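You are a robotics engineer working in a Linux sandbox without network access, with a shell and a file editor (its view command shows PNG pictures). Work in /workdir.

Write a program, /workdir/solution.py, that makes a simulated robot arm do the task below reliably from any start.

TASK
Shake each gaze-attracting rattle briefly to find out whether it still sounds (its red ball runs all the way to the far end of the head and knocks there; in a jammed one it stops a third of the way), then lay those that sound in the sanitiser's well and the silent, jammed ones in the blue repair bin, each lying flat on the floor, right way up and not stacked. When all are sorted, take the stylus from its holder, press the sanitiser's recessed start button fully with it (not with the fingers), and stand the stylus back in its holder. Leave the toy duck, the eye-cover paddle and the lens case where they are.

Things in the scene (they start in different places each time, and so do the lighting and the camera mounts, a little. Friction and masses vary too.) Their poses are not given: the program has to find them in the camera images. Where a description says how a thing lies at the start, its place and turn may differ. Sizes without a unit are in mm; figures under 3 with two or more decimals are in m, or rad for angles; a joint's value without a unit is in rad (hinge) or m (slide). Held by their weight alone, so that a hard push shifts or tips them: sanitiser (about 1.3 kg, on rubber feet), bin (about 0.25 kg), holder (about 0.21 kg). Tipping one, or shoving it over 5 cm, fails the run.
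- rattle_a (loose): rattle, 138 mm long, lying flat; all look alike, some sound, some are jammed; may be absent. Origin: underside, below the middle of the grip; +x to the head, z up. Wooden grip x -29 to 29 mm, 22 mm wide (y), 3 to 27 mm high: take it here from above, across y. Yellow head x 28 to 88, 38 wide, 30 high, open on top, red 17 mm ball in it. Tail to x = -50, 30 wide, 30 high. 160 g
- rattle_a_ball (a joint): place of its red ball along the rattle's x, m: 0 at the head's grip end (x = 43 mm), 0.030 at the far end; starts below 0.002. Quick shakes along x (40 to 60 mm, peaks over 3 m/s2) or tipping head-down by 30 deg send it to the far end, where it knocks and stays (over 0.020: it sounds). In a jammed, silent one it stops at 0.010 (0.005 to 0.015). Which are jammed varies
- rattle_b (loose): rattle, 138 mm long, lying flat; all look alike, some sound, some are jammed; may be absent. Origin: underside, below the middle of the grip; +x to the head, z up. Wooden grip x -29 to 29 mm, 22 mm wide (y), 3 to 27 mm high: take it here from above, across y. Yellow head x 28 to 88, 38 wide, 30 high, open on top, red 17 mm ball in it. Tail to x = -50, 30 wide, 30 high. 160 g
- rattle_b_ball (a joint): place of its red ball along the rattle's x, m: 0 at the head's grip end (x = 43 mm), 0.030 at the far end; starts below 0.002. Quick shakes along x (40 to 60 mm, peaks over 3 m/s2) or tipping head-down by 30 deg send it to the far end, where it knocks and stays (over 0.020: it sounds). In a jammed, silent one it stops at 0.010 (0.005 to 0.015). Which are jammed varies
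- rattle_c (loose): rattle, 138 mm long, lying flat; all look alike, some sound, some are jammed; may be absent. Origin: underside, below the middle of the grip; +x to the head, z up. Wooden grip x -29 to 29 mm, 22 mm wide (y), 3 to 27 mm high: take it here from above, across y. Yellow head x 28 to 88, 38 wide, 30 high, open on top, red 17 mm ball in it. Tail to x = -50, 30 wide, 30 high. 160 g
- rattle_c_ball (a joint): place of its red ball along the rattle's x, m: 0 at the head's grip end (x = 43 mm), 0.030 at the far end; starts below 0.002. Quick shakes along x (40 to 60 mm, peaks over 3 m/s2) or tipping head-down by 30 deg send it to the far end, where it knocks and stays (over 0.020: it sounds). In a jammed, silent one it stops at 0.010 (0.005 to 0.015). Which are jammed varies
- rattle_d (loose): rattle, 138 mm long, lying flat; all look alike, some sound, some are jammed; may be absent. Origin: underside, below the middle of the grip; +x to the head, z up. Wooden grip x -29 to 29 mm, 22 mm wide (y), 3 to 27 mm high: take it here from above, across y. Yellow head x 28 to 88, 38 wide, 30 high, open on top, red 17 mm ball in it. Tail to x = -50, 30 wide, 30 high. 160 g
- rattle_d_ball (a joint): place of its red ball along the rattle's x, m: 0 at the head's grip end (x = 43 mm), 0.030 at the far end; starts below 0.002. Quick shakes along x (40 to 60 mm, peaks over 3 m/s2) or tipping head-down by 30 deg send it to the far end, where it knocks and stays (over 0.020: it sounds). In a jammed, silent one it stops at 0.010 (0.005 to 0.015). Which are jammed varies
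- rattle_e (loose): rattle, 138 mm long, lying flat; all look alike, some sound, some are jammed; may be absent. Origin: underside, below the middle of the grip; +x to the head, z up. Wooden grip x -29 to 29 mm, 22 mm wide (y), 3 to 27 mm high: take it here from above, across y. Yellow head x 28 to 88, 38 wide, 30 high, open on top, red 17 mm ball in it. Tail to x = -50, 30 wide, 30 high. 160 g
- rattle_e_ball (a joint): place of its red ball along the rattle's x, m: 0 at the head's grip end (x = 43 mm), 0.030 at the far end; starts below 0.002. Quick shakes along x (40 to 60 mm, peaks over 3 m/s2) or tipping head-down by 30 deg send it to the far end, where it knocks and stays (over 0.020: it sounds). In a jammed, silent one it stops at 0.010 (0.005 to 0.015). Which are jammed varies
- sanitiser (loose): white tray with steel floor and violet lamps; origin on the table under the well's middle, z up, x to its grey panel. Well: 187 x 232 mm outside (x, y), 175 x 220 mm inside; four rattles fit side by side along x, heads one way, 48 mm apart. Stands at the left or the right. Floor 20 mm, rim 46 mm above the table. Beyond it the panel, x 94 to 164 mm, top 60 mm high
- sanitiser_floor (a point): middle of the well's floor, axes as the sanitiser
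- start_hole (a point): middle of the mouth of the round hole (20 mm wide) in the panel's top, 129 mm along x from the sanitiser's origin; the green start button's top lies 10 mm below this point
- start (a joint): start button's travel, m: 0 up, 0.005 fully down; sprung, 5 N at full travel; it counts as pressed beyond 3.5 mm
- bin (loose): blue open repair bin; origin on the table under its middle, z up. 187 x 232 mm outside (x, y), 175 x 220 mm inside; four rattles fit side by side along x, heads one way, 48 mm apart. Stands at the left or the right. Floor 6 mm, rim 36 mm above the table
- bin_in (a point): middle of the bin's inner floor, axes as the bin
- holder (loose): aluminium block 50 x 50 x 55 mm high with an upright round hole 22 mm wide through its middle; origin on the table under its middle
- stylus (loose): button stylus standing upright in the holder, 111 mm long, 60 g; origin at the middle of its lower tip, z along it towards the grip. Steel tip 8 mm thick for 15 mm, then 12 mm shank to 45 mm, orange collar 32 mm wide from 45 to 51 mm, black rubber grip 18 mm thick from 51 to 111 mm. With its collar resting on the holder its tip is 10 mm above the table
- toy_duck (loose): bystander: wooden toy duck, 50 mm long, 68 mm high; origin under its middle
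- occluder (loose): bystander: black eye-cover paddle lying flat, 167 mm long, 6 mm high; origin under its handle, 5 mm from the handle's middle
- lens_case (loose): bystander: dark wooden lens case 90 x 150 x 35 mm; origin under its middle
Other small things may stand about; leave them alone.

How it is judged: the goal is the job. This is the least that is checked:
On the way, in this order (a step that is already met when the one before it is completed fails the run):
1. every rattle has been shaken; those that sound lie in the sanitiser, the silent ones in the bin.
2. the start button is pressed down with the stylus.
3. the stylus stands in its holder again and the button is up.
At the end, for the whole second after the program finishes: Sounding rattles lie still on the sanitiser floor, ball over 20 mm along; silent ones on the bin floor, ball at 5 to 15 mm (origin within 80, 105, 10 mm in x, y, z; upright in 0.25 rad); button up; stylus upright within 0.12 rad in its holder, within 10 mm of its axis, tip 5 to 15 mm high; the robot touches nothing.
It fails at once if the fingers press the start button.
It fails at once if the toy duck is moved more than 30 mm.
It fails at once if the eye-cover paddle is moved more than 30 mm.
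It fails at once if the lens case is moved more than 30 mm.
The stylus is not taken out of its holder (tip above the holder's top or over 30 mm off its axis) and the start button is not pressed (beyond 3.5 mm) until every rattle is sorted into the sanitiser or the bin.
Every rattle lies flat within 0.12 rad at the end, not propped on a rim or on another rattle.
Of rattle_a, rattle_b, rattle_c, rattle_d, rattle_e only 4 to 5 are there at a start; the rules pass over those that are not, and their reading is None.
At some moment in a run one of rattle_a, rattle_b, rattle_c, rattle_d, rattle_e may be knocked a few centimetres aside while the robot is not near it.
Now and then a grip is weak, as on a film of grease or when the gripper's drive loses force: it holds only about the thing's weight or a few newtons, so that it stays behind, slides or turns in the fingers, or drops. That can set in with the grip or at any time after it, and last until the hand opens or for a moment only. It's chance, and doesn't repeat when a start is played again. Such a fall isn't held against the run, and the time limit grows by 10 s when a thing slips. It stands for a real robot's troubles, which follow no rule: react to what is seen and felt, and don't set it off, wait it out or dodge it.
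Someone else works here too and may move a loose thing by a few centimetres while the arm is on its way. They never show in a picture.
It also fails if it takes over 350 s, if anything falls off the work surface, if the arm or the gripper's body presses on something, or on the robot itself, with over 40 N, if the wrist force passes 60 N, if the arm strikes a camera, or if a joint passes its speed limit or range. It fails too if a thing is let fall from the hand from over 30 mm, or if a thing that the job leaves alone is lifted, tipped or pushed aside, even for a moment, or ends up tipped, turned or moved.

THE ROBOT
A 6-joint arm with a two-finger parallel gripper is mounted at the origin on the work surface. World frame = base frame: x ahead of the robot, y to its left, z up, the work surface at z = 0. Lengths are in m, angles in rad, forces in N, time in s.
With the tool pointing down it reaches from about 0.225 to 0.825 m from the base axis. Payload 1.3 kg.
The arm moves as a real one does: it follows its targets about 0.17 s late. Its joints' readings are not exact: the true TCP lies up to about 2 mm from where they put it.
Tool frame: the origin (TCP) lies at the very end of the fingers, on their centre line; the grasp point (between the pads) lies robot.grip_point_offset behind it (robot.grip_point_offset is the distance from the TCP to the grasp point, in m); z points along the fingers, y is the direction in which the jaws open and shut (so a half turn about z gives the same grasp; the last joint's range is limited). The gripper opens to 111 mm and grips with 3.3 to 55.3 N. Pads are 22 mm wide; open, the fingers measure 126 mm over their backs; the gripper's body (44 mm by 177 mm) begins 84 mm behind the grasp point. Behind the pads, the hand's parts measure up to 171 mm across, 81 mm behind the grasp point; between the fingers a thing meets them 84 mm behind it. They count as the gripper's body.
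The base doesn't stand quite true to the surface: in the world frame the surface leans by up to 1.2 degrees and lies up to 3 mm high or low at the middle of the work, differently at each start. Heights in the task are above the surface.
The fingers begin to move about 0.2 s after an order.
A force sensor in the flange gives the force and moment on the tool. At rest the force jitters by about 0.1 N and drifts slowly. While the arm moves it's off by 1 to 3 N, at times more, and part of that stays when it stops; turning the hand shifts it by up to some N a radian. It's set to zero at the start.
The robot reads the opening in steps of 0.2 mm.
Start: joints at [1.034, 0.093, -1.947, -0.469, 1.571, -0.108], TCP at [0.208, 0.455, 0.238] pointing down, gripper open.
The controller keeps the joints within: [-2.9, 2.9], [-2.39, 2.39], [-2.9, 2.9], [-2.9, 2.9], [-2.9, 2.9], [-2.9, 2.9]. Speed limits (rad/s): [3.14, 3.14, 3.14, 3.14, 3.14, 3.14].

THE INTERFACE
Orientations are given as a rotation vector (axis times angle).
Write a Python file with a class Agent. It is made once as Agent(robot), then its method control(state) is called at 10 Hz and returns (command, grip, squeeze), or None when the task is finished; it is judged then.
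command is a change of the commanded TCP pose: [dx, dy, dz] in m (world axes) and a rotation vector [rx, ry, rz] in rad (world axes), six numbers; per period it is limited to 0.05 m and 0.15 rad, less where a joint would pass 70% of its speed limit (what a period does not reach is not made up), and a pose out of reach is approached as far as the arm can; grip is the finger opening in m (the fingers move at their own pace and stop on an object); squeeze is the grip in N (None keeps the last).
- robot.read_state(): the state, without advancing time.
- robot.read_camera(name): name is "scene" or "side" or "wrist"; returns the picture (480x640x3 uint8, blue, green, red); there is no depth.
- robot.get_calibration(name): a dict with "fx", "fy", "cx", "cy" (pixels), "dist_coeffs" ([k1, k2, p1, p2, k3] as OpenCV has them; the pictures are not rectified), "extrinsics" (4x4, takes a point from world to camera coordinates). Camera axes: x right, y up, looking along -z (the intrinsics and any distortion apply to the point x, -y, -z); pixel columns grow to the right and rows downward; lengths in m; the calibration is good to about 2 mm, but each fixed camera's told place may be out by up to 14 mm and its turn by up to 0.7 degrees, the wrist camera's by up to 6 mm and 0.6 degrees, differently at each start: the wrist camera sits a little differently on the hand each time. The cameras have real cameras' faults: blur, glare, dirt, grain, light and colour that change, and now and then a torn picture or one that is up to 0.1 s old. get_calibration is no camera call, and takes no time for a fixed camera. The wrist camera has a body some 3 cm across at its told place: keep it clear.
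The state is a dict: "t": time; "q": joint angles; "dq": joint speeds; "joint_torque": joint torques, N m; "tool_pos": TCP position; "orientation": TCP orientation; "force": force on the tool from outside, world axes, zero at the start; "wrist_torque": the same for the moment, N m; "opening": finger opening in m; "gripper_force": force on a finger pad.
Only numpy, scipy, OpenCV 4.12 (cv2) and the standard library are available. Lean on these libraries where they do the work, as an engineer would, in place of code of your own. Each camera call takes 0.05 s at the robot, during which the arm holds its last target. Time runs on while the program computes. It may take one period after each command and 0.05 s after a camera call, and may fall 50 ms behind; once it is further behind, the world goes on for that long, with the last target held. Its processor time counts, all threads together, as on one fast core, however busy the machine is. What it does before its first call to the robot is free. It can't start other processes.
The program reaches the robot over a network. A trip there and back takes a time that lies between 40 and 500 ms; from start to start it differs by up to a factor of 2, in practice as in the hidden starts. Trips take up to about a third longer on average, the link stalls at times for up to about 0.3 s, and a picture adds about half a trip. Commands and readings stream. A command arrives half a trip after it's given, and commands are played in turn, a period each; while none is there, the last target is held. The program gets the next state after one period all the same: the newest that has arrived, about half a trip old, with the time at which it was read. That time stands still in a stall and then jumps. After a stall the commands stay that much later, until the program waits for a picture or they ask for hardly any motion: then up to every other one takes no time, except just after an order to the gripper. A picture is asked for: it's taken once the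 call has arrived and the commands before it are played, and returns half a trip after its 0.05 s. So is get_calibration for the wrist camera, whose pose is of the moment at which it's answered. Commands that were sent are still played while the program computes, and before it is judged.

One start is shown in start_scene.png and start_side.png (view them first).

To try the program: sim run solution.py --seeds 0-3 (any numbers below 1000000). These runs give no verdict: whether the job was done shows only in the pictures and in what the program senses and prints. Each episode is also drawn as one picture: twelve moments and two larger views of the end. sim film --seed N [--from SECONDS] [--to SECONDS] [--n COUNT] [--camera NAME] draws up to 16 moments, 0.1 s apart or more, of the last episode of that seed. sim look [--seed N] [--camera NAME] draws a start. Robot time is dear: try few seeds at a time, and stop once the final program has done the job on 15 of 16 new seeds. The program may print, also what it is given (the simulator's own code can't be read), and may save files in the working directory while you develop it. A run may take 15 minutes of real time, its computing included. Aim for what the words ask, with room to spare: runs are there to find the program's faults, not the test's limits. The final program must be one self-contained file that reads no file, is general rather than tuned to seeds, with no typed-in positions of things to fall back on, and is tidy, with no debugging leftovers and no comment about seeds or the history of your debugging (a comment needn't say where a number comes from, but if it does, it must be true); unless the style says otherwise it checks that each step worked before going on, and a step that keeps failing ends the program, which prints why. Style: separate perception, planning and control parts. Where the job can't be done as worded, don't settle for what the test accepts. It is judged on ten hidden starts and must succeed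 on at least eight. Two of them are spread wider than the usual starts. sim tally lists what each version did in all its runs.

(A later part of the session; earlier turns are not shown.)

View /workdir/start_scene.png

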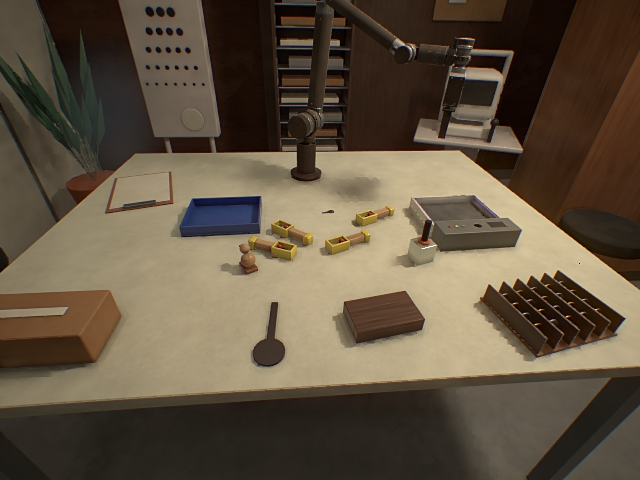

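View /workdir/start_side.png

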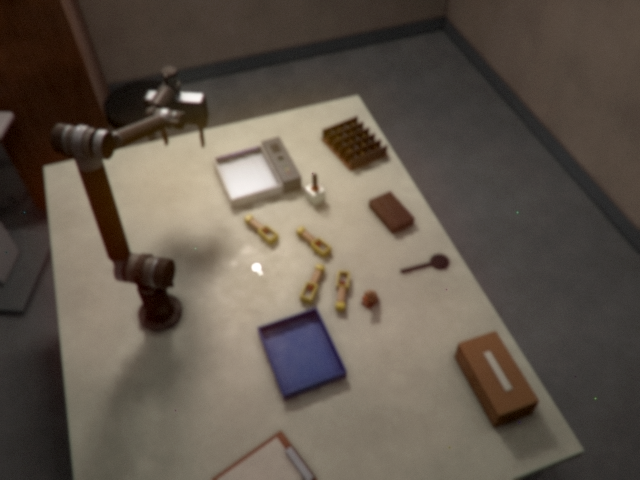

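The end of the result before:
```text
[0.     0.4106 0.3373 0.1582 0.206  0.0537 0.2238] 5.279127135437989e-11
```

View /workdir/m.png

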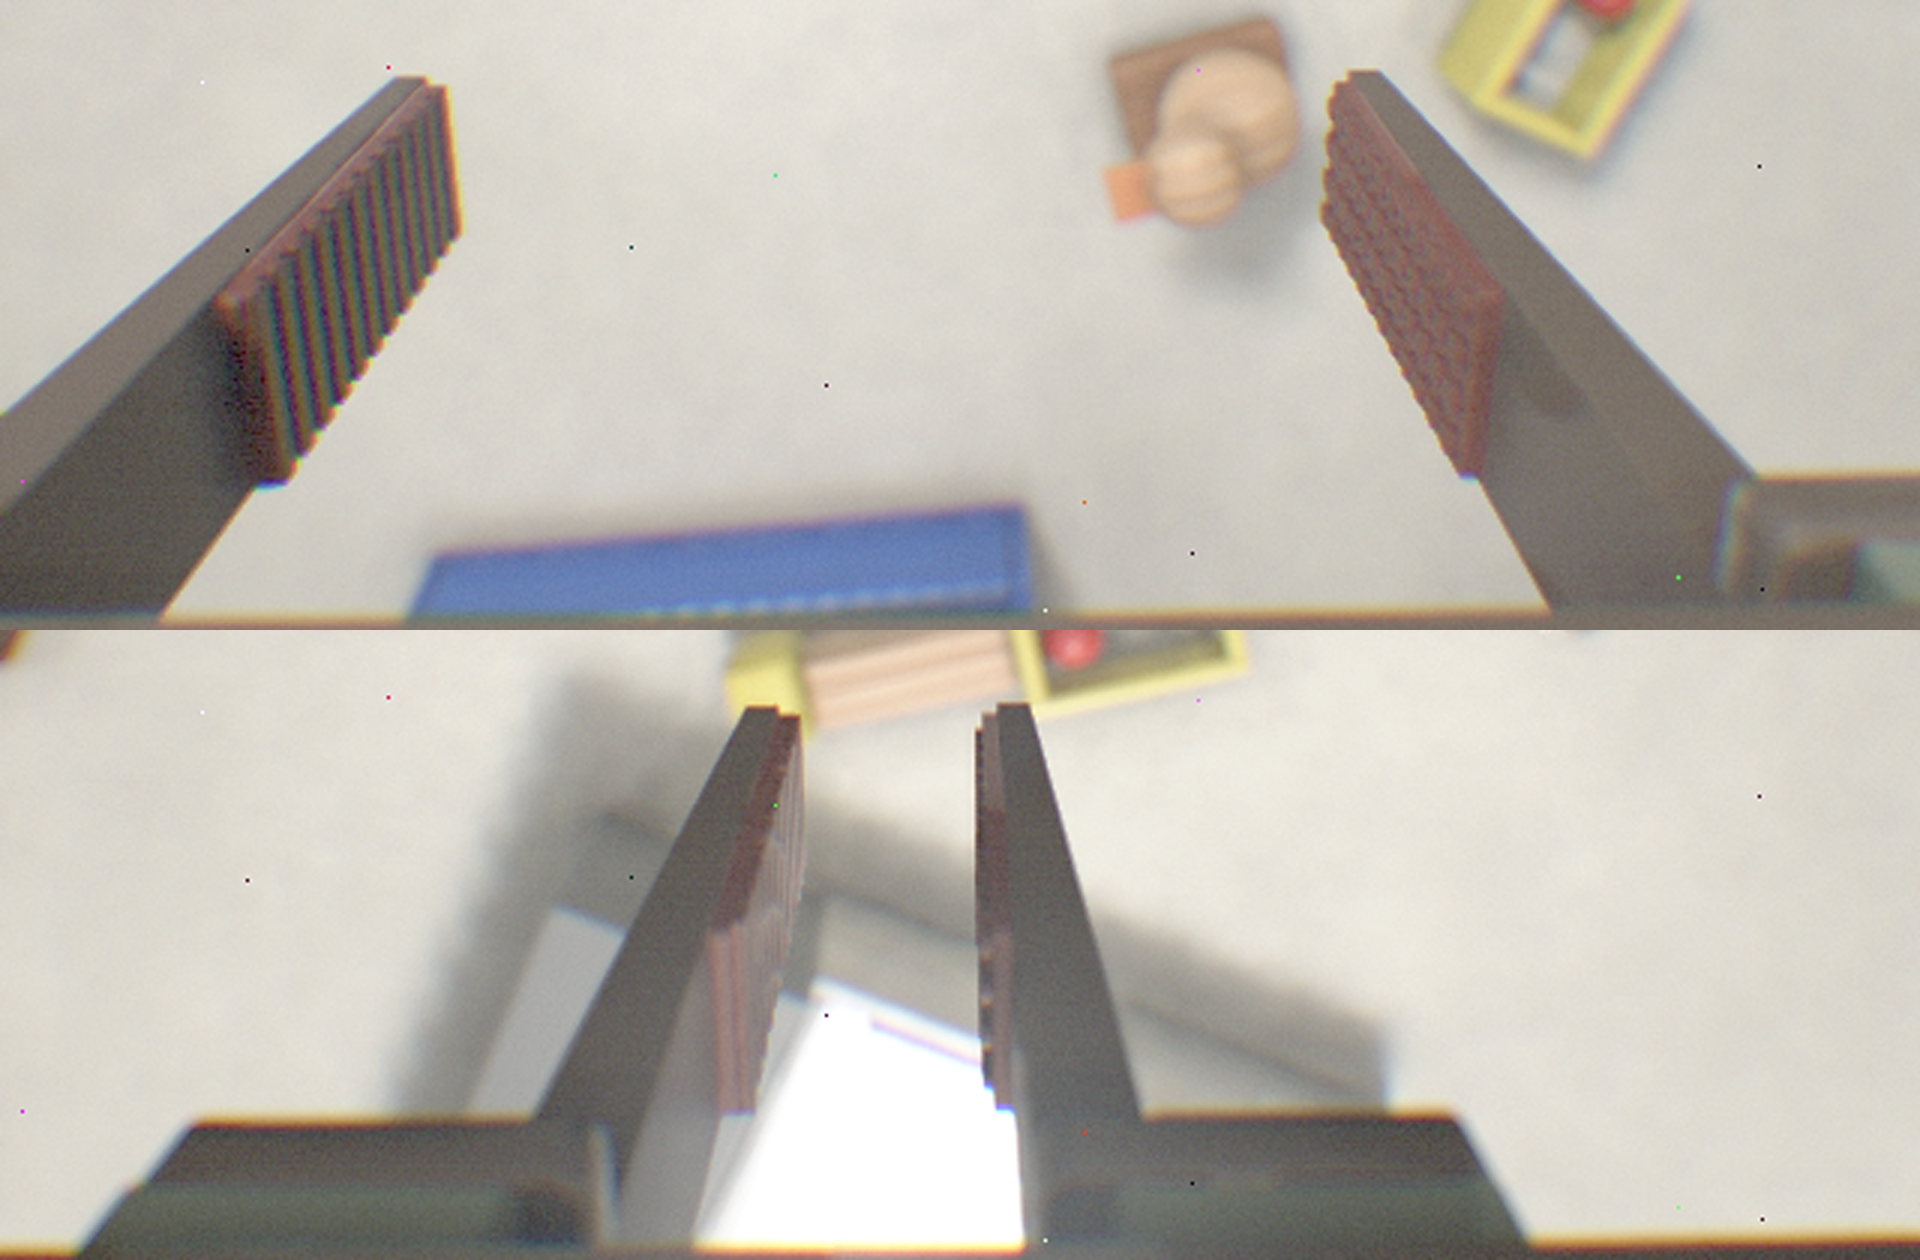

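```bash
cd /workdir; cat dev/base.py > dev/p2.py; cat >> dev/p2.py <<'E'
class Agent(Base):
    name='p2'
    def run(s):
        s.p=np.array([0.208,0.455,0.238])
        for x,y in [(0.40,0.28),(0.60,0.25),(0.62,0),(0.42,0),(0.40,-0.28),(0.60,-0.25)]:
            yield from s.move((x,y,0.37),down(0),v=0.35); yield from s.wait(7); s.shot()
        for x,y,z,yaw,tx,ty,g in [(0.52,-0.33,0.17,0,0,0,.111),(0.5,-0.1,0.2,1.6,0,0,.08),(0.52,0.0,0.2,0,0,0.45,.05),(0.52,0,0.2,0,0,-0.3,.02),(0.5,0.1,0.2,-1.6,0,0,.111),(0.52,0.33,0.17,0,0,0,.111)]:
            s.grip=g
            yield from s.move((x,y,z),down(yaw)*R.from_rotvec([tx,ty,0]),v=0.35,w=1.3); yield from s.wait(8); s.shot()
E
sim run dev/p2.py --seeds 2-5; rm -f pics/look_*; for s in $(seq 10 33); do sim look --seed $s --camera wrist >/dev/null; done; ls pics data
```

```text
seed 2: ran (29.81 s)
  peaks (forces smoothed over 0.04 s; joint_speed as a share of its limit): {'wrist_N': 2.42, 'joint_speed': 0.65}; upsets: ['rattle_a was moved 19 mm at 26.3 s']
  printed:
    17280
seed 3: ran (30.17 s)
  peaks (forces smoothed over 0.04 s; joint_speed as a share of its limit): {'wrist_N': 2.25, 'joint_speed': 0.66}; upsets: ['rattle_a was moved 25 mm at 16.0 s']
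  printed:
    78071
seed 4: ran (29.82 s)
  peaks (forces smoothed over 0.04 s; joint_speed as a share of its limit): {'wrist_N': 2.36, 'joint_speed': 0.66}
  printed:
    25163
seed 5: ran (31.07 s)
  peaks (forces smoothed over 0.04 s; joint_speed as a share of its limit): {'wrist_N': 2.54, 'joint_speed': 0.65}
  printed:
    70328
seed 2 drawn, picture: /workdir/pics/film_7_2.png
seed 3 drawn, picture: /workdir/pics/film_7_3.png
seed 4 drawn, picture: /workdir/pics/film_7_4.png
seed 5 drawn, picture: /workdir/pics/film_7_5.png
4 run
data:
p1_21112.pkl
p1_44072.pkl
p2_17280.pkl
p2_25163.pkl
p2_70328.pkl
p2_78071.pkl

pics:
film_1_0.png
film_3_0.png
film_3_1.png
film_7_2.png
film_7_3.png
film_7_4.png
film_7_5.png
look_10.png
look_11.png
look_12.png
look_13.png
look_14.png
look_15.png
look_16.png
look_17.png
look_18.png
look_19.png
look_20.png
look_21.png
look_22.png
look_23.png
look_24.png
look_25.png
look_26.png
look_27.png
look_28.png
look_29.png
look_30.png
look_31.png
look_8.png
look_9.png
```

```bash
cd /workdir; mkdir -p data/looks; cp pics/look_* data/looks/; python3 -c "
import cv2,numpy as np,pickle
for o,fs in [('m',['17280','78071']),('m2',['25163','70328'])]:
  ims=[]
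  for f in fs: ims+=[s[1] for s in pickle.load(open(f'data/p2_{f}.pkl','rb'))['shots']]
  cv2.imwrite(o+'.png',cv2.resize(np.vstack([np.hstack(ims[i:i+4]) for i in range(0,24,4)]),None,fx=.75,fy=.75,interpolation=cv2.INTER_AREA))
ims=[cv2.resize(cv2.imread(f'data/looks/look_{i}.png'),(320,240)) for i in range(8,32)]
cv2.imwrite('m3.png',np.vstack([np.hstack(ims[i:i+6]) for i in range(0,24,6)]))
"
```

View /workdir/m.png

View /workdir/m2.png

View /workdir/m3.png

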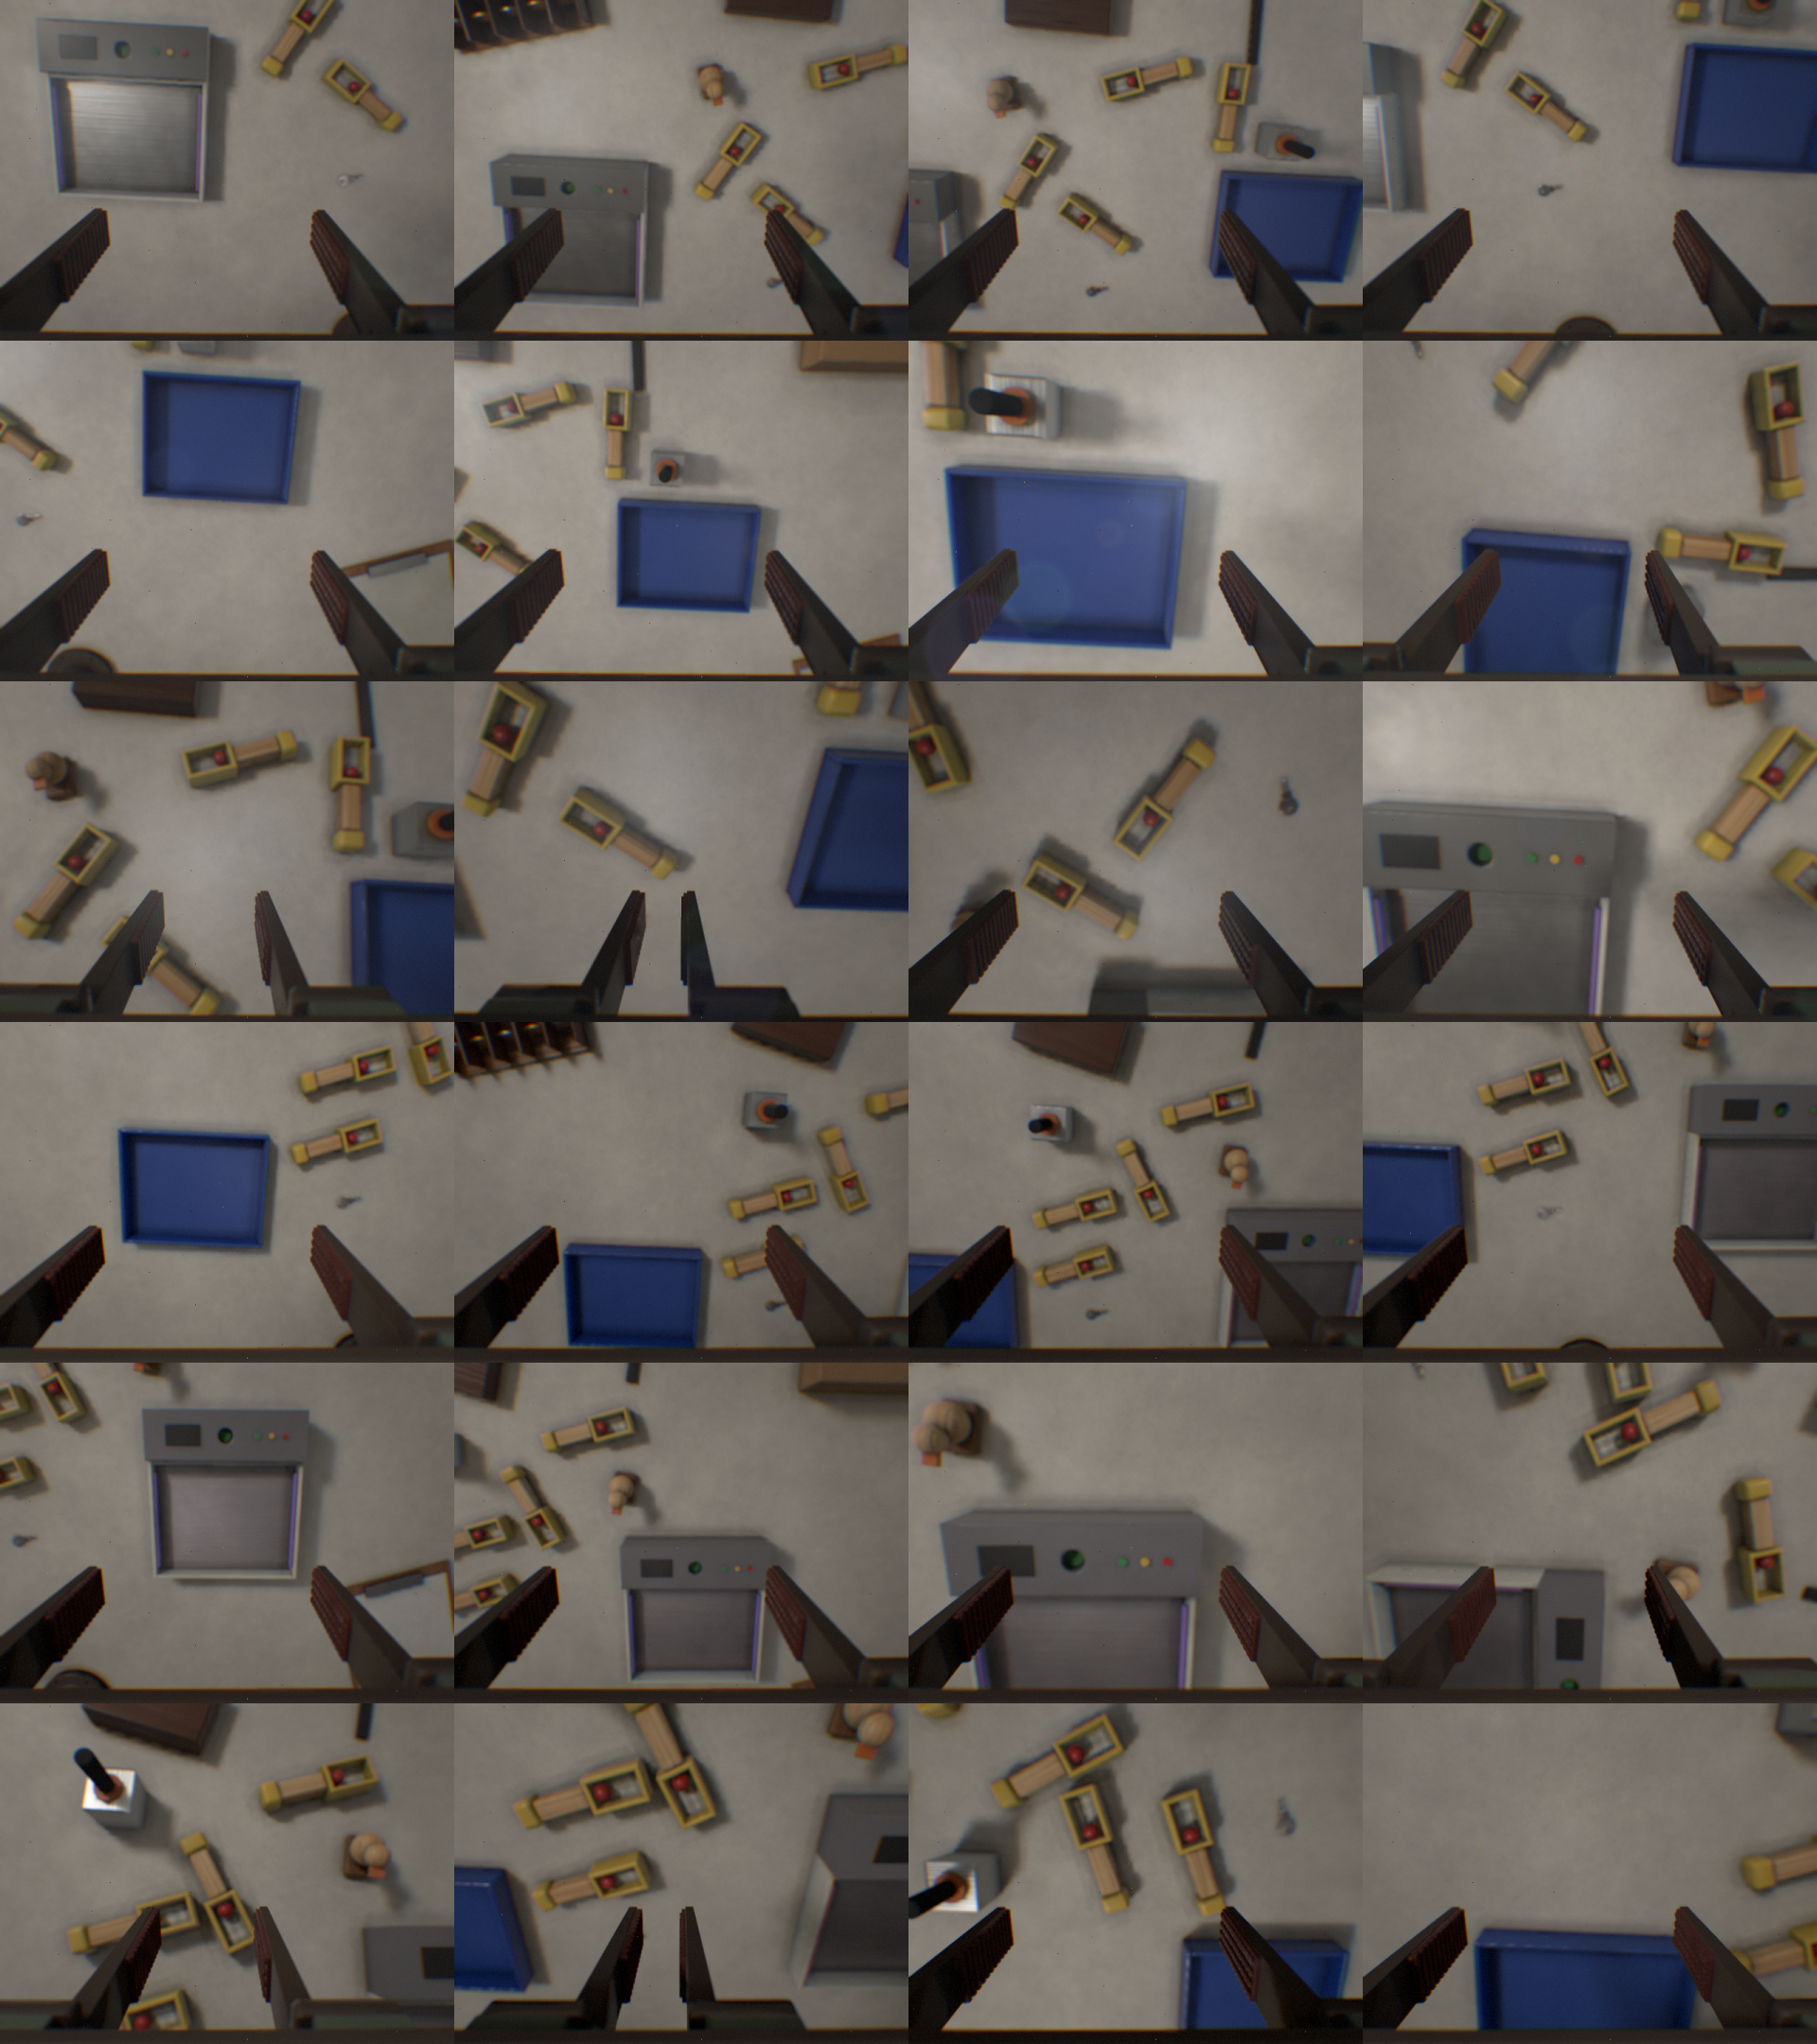

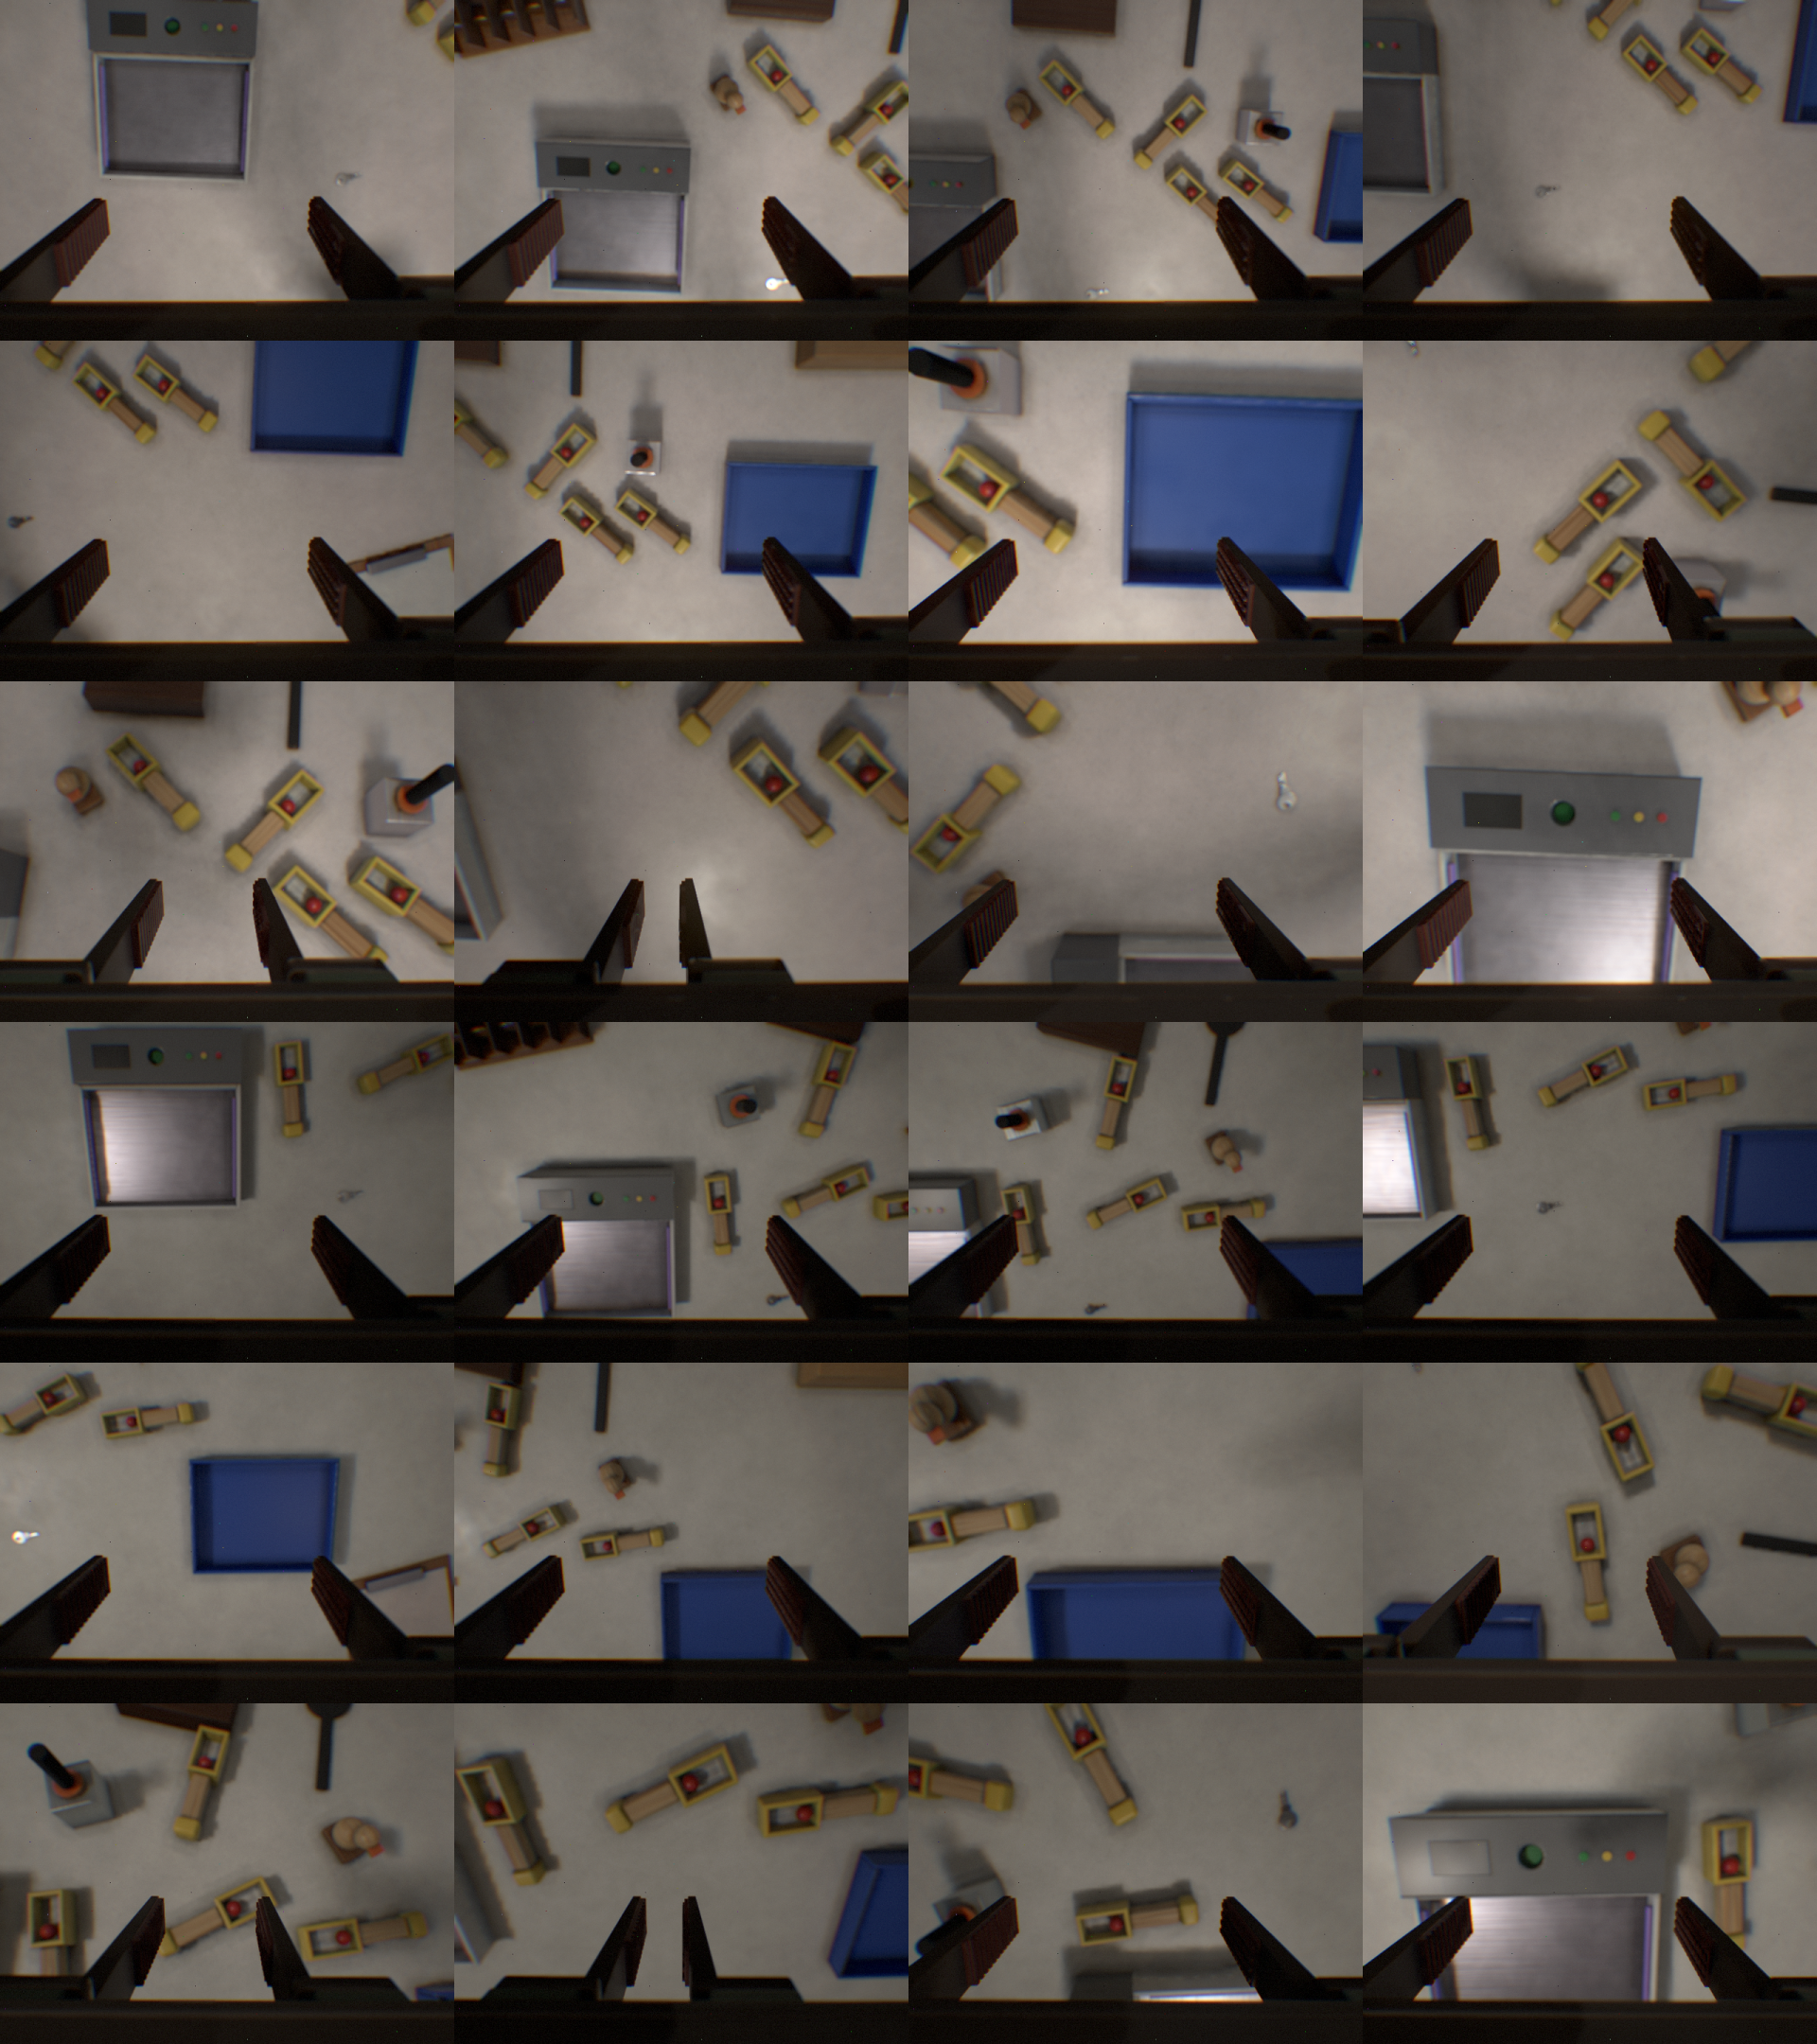

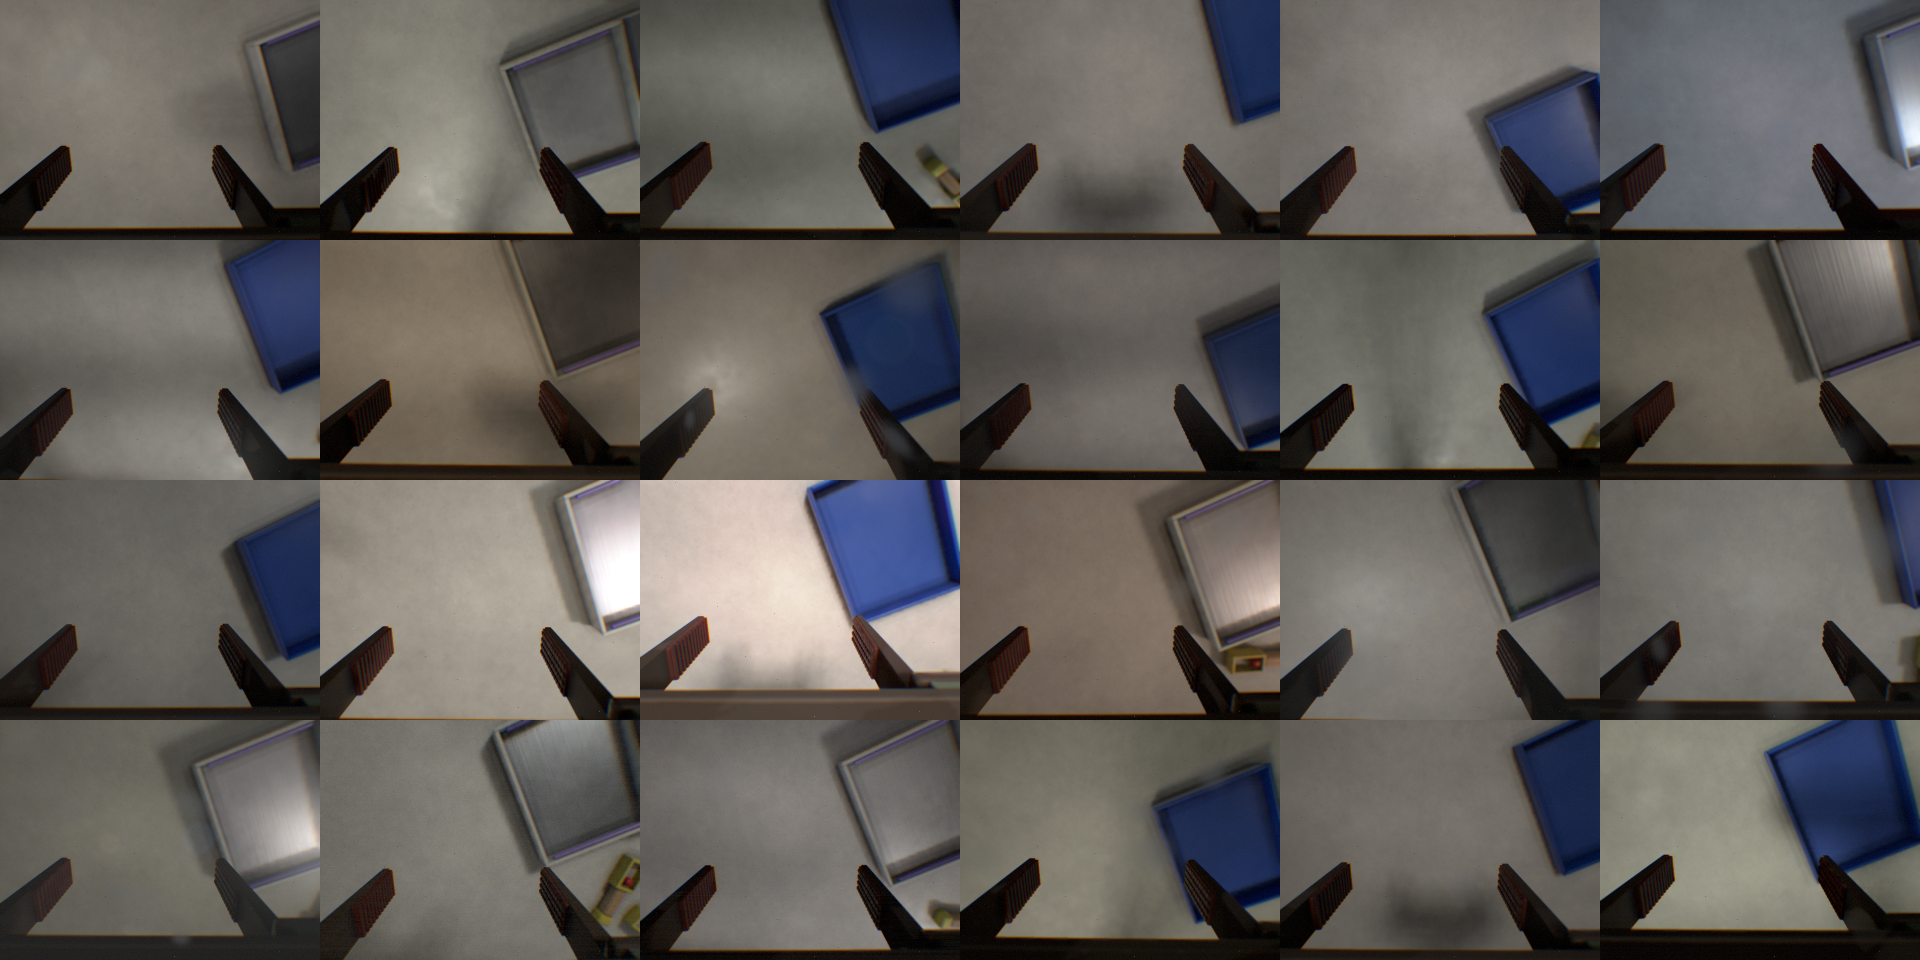

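```bash
cd /workdir; cat > dev/core.py <<'E'
from dataclasses import dataclass, field
from functools import cache

import cv2
import numpy as np
from scipy.optimize import least_squares
from scipy.spatial.transform import Rotation

cv2.setNumThreads(1)
MM = 1e-3


# ======================================================================================
# Geometry
# ======================================================================================

def pose(position=(0, 0, 0), rotvec=(0, 0, 0)):
    """A 4x4 transform."""
    matrix = np.eye(4)
    matrix[:3, :3] = Rotation.from_rotvec(np.array(rotvec, float)).as_matrix()
    matrix[:3, 3] = position
    return matrix


def apply(transform, points):
    return np.asarray(points) @ transform[:3, :3].T + transform[:3, 3]


def inv(transform):
    return np.linalg.inv(transform)


def rotvec_of(transform):
    return Rotation.from_matrix(transform[:3, :3]).as_rotvec()


def yaw_of(transform):
    return np.arctan2(transform[1, 0], transform[0, 0])


def angle_between(a, b):
    return np.arccos(np.clip(np.dot(a, b), -1, 1))


def shifted(transform, x=0.0, y=0.0, z=0.0):
    """The pose moved along the world's axes."""
    return pose((x, y, z)) @ transform


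def box(xs, ys, zs):
    """All combinations of the given coordinates: mm in, m out."""
    return np.array([(x, y, z) for x in xs for y in ys for z in zs], float) * MM


def rings(radius, zs, x=0.0, y=0.0, count=28):
    """Points on level circles: mm in, m out."""
    angles = np.linspace(0, 2 * np.pi, count, endpoint=False)
    return np.array([(x + radius * np.cos(a), y + radius * np.sin(a), z)
                     for z in zs for a in angles]) * MM


# ======================================================================================
# Perception: pictures
# ======================================================================================

@dataclass
class Part:
    """A convex piece of a thing whose outline shows as an edge in one colour channel."""
    vertices: np.ndarray
    channel: str
    either_sign: bool = False       # False: the channel is higher inside the outline
    hidden_by: tuple = ()           # vertices of pieces that may cover the outline
    weight: float = 1.0


def hand_solids(opening, P=None):
    """Fingers, pads, slides and body in the tool frame, as the wrist camera sees them."""
    P = P or HP
    half = opening / MM / 2
    fingers, pads, slides = [], [], []
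    for s in (1, -1):
        fingers.append(np.vstack([
            box((-P['w0'], P['w0']), (s * (half + P['i0']), s * (half + P['o0'])), (P['z0'],)),
            box((-P['w1'], P['w1']), (s * (half + P['i1']), s * (half + P['o1'])), (-92,))]))
        pads.append(box((-P['pw'], P['pw']), (s * (half + P['pi']), s * (half + 3.5)), (P['p0'], P['p1'])))
        slides.append(box((-19, 19), (s * (half + 3), s * (half + 34)), (-91, -100)))
    return fingers, pads, slides, box((-P['bw'], P['bw']), (-88, 88), (P['bz'], -110))
HP=dict(w0=11,w1=11,i0=3,i1=3,o0=7.5,o1=10,z0=0,pw=11,pi=0,p0=-.5,p1=-45,bw=22,bz=-95.5)


class Camera:
    """The wrist camera's lens, its place on the hand and its colour balance."""

    def __init__(self, calibration, tool_pose):
        self.matrix = np.array([[calibration["fx"], 0, calibration["cx"]],
                                [0, calibration["fy"], calibration["cy"]], [0, 0, 1]])
        self.maps = cv2.initUndistortRectifyMap(self.matrix, np.array(calibration["dist_coeffs"]),
                                                None, self.matrix, (640, 480), cv2.CV_16SC2)
        self.mount = inv(tool_pose) @ inv(calibration["extrinsics"]) @ np.diag([1., -1, -1, 1])
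        self.gains = None

    def develop(self, picture):
        """The picture smoothed, undistorted and balanced so that the table is grey."""
        image = cv2.remap(cv2.medianBlur(picture, 3), *self.maps, cv2.INTER_LINEAR,
                          borderMode=cv2.BORDER_REPLICATE)
        image = cv2.GaussianBlur(image.astype(np.float32), (0, 0), 0.8)
        sample = image[:400:8, ::8].reshape(-1, 3)
        sample = sample[(sample.max(1) < 250) & (sample.min(1) > 30)]
        if self.gains is None:
            self.gains = np.median(sample.mean(1, keepdims=True) / sample, axis=0)
        for tolerance in (0.25, 0.12):
            balanced = sample * self.gains
            grey = sample[np.ptp(balanced, axis=1) < tolerance * balanced.max(1)]
            if len(grey) > 200:
                self.gains = np.median(grey.mean(1, keepdims=True) / grey, axis=0)
        return image * self.gains


class View:
    """One developed picture with the hand's pose and opening at that moment."""

    EDGE_STEP = {"light": 0.012, "dark": 0.02}      # least slope per pixel that is an edge

    def __init__(self, camera, image, tool_pose, opening):
        self.camera, self.image, self.tool, self.opening = camera, image, tool_pose, opening
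        self.channels = {}
        self.update_mount()

    def update_mount(self):
        self.eye = self.tool @ self.camera.mount
        self.from_world = inv(self.eye)
        self.free = np.zeros((480, 640), np.uint8)
        self.free[3:-3, 3:-3] = 1
        fingers, pads, slides, body = hand_solids(self.opening)
        for solid in (*fingers, *pads, *slides, body):
            self.cover(apply(self.tool, solid))

    def hull(self, points):
        return cv2.convexHull(self.project(points).astype(np.float32))

    def cover(self, points):
        """Mark the pixels on and just around a solid as showing nothing of the scene."""
        outline = self.hull(points).round().astype(np.int32)
        cv2.fillConvexPoly(self.free, outline, 0)
        cv2.polylines(self.free, [outline], True, 0, 8)

    def project(self, points):
        rays = apply(self.from_world, points) @ self.camera.matrix.T
        return rays[..., :2] / np.maximum(rays[..., 2:], 0.02)

    def ray(self, pixel):
        direction = self.eye[:3, :3] @ np.linalg.solve(self.camera.matrix, [*pixel, 1.0])
        return direction / np.linalg.norm(direction)

    def point_at_height(self, pixel, z):
        ray = self.ray(pixel)
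        return self.eye[:3, 3] + ray * (z - self.eye[2, 3]) / ray[2]

    def channel(self, name):
        """A colour cue that changes little with the brightness of the light."""
        if name not in self.channels:
            b, g, r = cv2.split(self.image)
            top = np.maximum(np.maximum(r, g), b) + 10
            self.channels[name] = {
                "light": lambda: np.log(g + 15),
                "dark": lambda: -g / np.float32(np.percentile(g[::8, ::8], 70)),
                "yellow": lambda: np.maximum(g - b - np.maximum(r - g - 0.1 * top, 0) * 2, 0) / top,
                "red": lambda: np.maximum(r - g - 1.5 * np.maximum(g - b, 0), 0) / top,
                "warm": lambda: np.maximum(r - b, 0) / top,
                "orange": lambda: np.maximum(r - g, 0) / top,
                "blue": lambda: np.maximum(b - r, 0) / top,
            }[name]().astype(np.float32)
        return self.channels[name]

    def sample(self, name, pixels):
        """A channel's values at a 2-d array of pixels, and whether the scene shows there."""
        pixels = np.ascontiguousarray(pixels, np.float32)
        return (cv2.remap(self.channel(name), pixels, None, cv2.INTER_LINEAR),
                cv2.remap(self.free, pixels, None, cv2.INTER_NEAREST) > 0)


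# ======================================================================================
# Perception: fitting a model's outlines to pictures
# ======================================================================================

def outline_points(part, where, view, spacing=4.0):
    """Points (thing's frame) along a part's visible outline, with outward picture normals."""
    pixels = view.project(apply(where, part.vertices))
    order = cv2.convexHull(pixels.astype(np.float32), returnPoints=False).ravel()
    order = np.append(order, order[0])
    sides = np.diff(pixels[order], axis=0)
    lengths = np.maximum(np.linalg.norm(sides, axis=1), 1e-6)
    ends = np.cumsum(lengths)
    along = np.arange(0.5, ends[-1], max(spacing, ends[-1] / 160))
    side = np.searchsorted(ends, along)
    share = 1 - (ends[side] - along) / lengths[side]
    start, stop = part.vertices[order[side]], part.vertices[order[side + 1]]
    points = start + share[:, None] * (stop - start)
    normals = sides[side][:, ::-1] * (1, -1) / lengths[side, None]
    keep = np.ones(len(points), bool)
    seen = view.project(apply(where, points))
    for solid in part.hidden_by:
        hull = view.hull(apply(where, solid))
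        keep &= np.array([cv2.pointPolygonTest(hull, p, True) < -2 for p in seen.tolist()])
    return points[keep], normals[keep]


def match_edges(part, where, view, reach):
    """For each outline point in sight: the point, its normal and the edge found along it."""
    points, normals = outline_points(part, where, view)
    if not len(points):
        return points, normals, normals, np.zeros(0, bool)
    pixels = view.project(apply(where, points))
    steps = np.arange(-reach - 2, reach + 3)
    values, free = view.sample(part.channel, pixels[:, None] + steps[:, None] * normals[:, None])
    slope = (values[:, :-2] - values[:, 2:]) / 2
    slope = (np.abs(slope) if part.either_sign else slope) * (free[:, :-2] & free[:, 2:])
    middle = slope[:, 1:-1]
    peaks = middle * ((middle >= slope[:, :-2]) & (middle >= slope[:, 2:]))
    best = np.argmax(peaks * np.exp(-(steps[2:-2] / reach) ** 2), axis=1)
    rows = np.arange(len(points))
    before, peak, after = (slope[rows, best + i] for i in range(3))
    offset = best - reach + (after - before) / np.maximum(4 * peak - 2 * before - 2 * after, 1e-6)
    found = peaks[rows, best] > view.EDGE_STEP.get(part.channel, 0.015)
    edges = pixels + np.clip(offset, -reach - 1, reach + 1)[:, None] * normals
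    sight = free[:, reach:reach + 5].all(1)
    return points[sight], normals[sight], edges[sight], found[sight]


@dataclass
class Fit:
    pose: np.ndarray
    quality: float      # share of the outline in sight that lies on an edge
    seen: int           # number of outline points in sight


def fit_model(parts, views, guess, spread, reaches=(12, 6, 3), prior=None):
    """Refine a pose until the parts' outlines lie on the pictures' edges.

    spread is how far the pose may be expected to lie from the prior, along and about the
    thing's own axes. A seventh unknown takes up the widening of outlines by blur.
    """
    prior = guess if prior is None else prior
    spread = np.append(spread, 0.5)
    start = inv(prior) @ guess
    unknowns = np.r_[start[:3, 3], rotvec_of(start), 0] / spread

    def pose_from(x):
        return prior @ pose(x[:3] * spread[:3], x[3:6] * spread[3:6])

    def matches_at(x, reach):
        where, result = pose_from(x), []
        for view in views:
            groups = [match_edges(part, where, view, reach) for part in parts]
            counts = [len(group[0]) for group in groups]
            result.append((view, *(np.concatenate(column) for column in zip(*groups)),
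                           np.repeat([part.weight for part in parts], counts),
                           np.repeat([not part.either_sign for part in parts], counts)))
        return result

    def gaps(x, matches):
        where = pose_from(x)
        return np.concatenate([
            np.sum((view.project(apply(where, points)) - edges) * normals, 1) + signed * x[6] * spread[6]
            for view, points, normals, edges, _, _, signed in matches])

    for reach in reaches:
        matches = matches_at(unknowns, reach)
        weights = 0.4 * np.concatenate([m[4] * m[5] for m in matches])
        if np.count_nonzero(weights) < 10:
            return Fit(guess, 0.0, len(weights))
        scale = reach / 3

        def residuals(x):
            gap = gaps(x, matches) / scale
            return np.r_[weights * scale * np.sign(gap) * np.sqrt(np.log1p(gap ** 2)), x]

        unknowns = least_squares(residuals, unknowns, ftol=1e-3, xtol=1e-3, max_nfev=12).x
    matches = matches_at(unknowns, 4)
    on_edge = np.concatenate([m[4] for m in matches]) & (np.abs(gaps(unknowns, matches)) < 2.0)
    return Fit(pose_from(unknowns), on_edge.sum() / max(len(on_edge), 1), len(on_edge))
E
cat > dev/ld.py <<'E'
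import pickle,numpy as np,cv2
np.set_printoptions(precision=4,suppress=True,linewidth=170)
def load(M,f):
    d=pickle.load(open(f'/workdir/data/{f}.pkl','rb')); W=[s for s in d['shots'] if s[0]=='wrist']
    tp=lambda st:M.pose(st['tool_pos'],st['orientation'])
    cam=M.Camera(W[1][2],tp(W[1][3]))
    return cam,[M.View(cam,cam.develop(s[1]),tp(s[3]),s[3]['opening']) for s in W]
def show(v): return np.clip(v.image*170/np.percentile(v.image,70),0,255).astype(np.uint8)
def draw(M,im,v,parts,T,col=(0,255,0),k=1):
    for p in parts:
        pts,n=M.outline_points(p,T,v)
        for q in v.project(M.apply(T,pts)):
            if abs(q).max()<3000: cv2.circle(im,tuple(np.round((q+.5)*k-.5).astype(int)),0 if k==1 else 1,col,-1)
FS=['p2_17280','p2_78071','p2_25163','p2_70328','p1_21112','p1_44072']
E
cat > dev/a3.py <<'E'
import sys; sys.path.insert(0,'dev')
import core as M; from core import *; from ld import *
out={}
for f in FS:
    cam,V=load(M,f); obs=[];pts=[]
    for i,v in enumerate(V):
        m=((v.channel('red')>0.3)&(v.free>0)).astype(np.uint8)
        n,l,s,c=cv2.connectedComponentsWithStats(m)
        for j in range(1,n):
            p=v.point_at_height(c[j],0.015); ray=v.ray(c[j]); d=np.linalg.norm(p-v.eye[:3,3]); cs=ray@v.eye[:3,2]
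            ex=np.pi*(460*.0085/d)**2/cs**3
            if not .7<s[j,4]/ex<1.5 or ray[2]>-.87: continue
            k=[a for a,q in enumerate(pts) if np.linalg.norm(q-p)<0.013]
            if not k: pts.append(p);k=[len(pts)-1]
            obs.append((i,k[0],c[j]))
    m0=cam.mount.copy()
    def res(x):
        m=m0@pose(x[:3],x[3:6]);P=x[6:].reshape(-1,3);r=[]
        for i,k,c in obs:
            q=cam.matrix@apply(inv(V[i].tool@m),P[k]); r+=list(q[:2]/q[2]-c)
        return np.r_[r,x[:3]/.01,x[3:6]/.01,(P[:,2]-.015)/.03]
    r=least_squares(res,np.r_[np.zeros(6),np.ravel(pts)],loss='soft_l1',x_scale=.001)
    cov=np.sqrt(np.diag(np.linalg.pinv(r.jac.T@r.jac)))[:6]*.6
    print(f,len(obs),r.x[:6]*1e3,cov*1e3,np.median(abs(r.fun)));print(r.x[6:].reshape(-1,3).T)
    out[f]=m0@pose(r.x[:3],r.x[3:6])
pickle.dump(out,open('data/mounts.pkl','wb'))
E
python3 dev/a3.py
```

```text
p2_17280 16 [ -0.0414  -2.1827   5.5833   9.9261  -1.8335 -11.0519] [5.9957 3.3302 2.6867 6.4124 3.0256 1.5137] 0.19035462069393816
[[ 0.5752  0.4759  0.7028  0.6858  0.4732  0.573   0.5886]
 [ 0.1566  0.0768 -0.001  -0.1576  0.0794  0.1592  0.1469]
 [ 0.0184  0.0169  0.0195  0.0096  0.015   0.015   0.015 ]]
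p2_78071 21 [-0.7513 -1.6236  4.8723  0.6899  4.0983 -4.5973] [0.8083 0.8975 0.9188 2.0745 1.9939 1.1268] 0.1442296265411271
[[ 0.5367  0.4308  0.5593  0.7051  0.5641  0.5469]
 [ 0.0684  0.0747 -0.0304 -0.1405 -0.0239 -0.0089]
 [ 0.0188  0.0165  0.0194  0.0216  0.015   0.0191]]
p2_25163 20 [ 0.8725  2.2061 -1.2354  4.0113 -1.9828 -0.2127] [0.8895 0.6666 0.7284 1.6192 1.9872 0.99  ] 0.20944709841471829
[[ 0.688   0.6362  0.5333  0.5231]
 [ 0.092  -0.0834 -0.1982 -0.1052]
 [ 0.0222  0.0231  0.0247  0.024 ]]
p2_70328 26 [  0.3876   3.5165   1.3049  -1.1669  -5.5612 -11.3504] [0.7199 0.6248 0.6212 1.4997 1.7081 0.9074] 0.3264580199569025
[[ 0.514   0.7139  0.5396  0.5105  0.5083  0.5054]
 [ 0.1815  0.017  -0.018   0.1931 -0.1368 -0.1412]
 [ 0.0234  0.0191  0.0185  0.015   0.0186  0.015 ]]
p1_21112 10 [-1.3069 -3.1212  1.5308  2.8376  2.5506 -0.9075] [1.4656 2.4848 5.4525 3.9517 3.516  2.6017] 0.03753180704305947
[[ 0.4513  0.5924  0.5762  0.4488]
 [ 0.1265  0.0148 -0.0632  0.1294]
 [ 0.0259  0.0248  0.0152  0.015 ]]
p1_44072 11 [ 4.4261 -3.6103  1.949   0.4441 -0.2887  0.0523] [0.9126 2.09   5.2502 3.2788 2.2632 1.6302] 0.15795139162122496
[[ 0.4566  0.5402  0.5291]
 [ 0.1015  0.0118 -0.1932]
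 [ 0.0242  0.0245  0.0208]]
```

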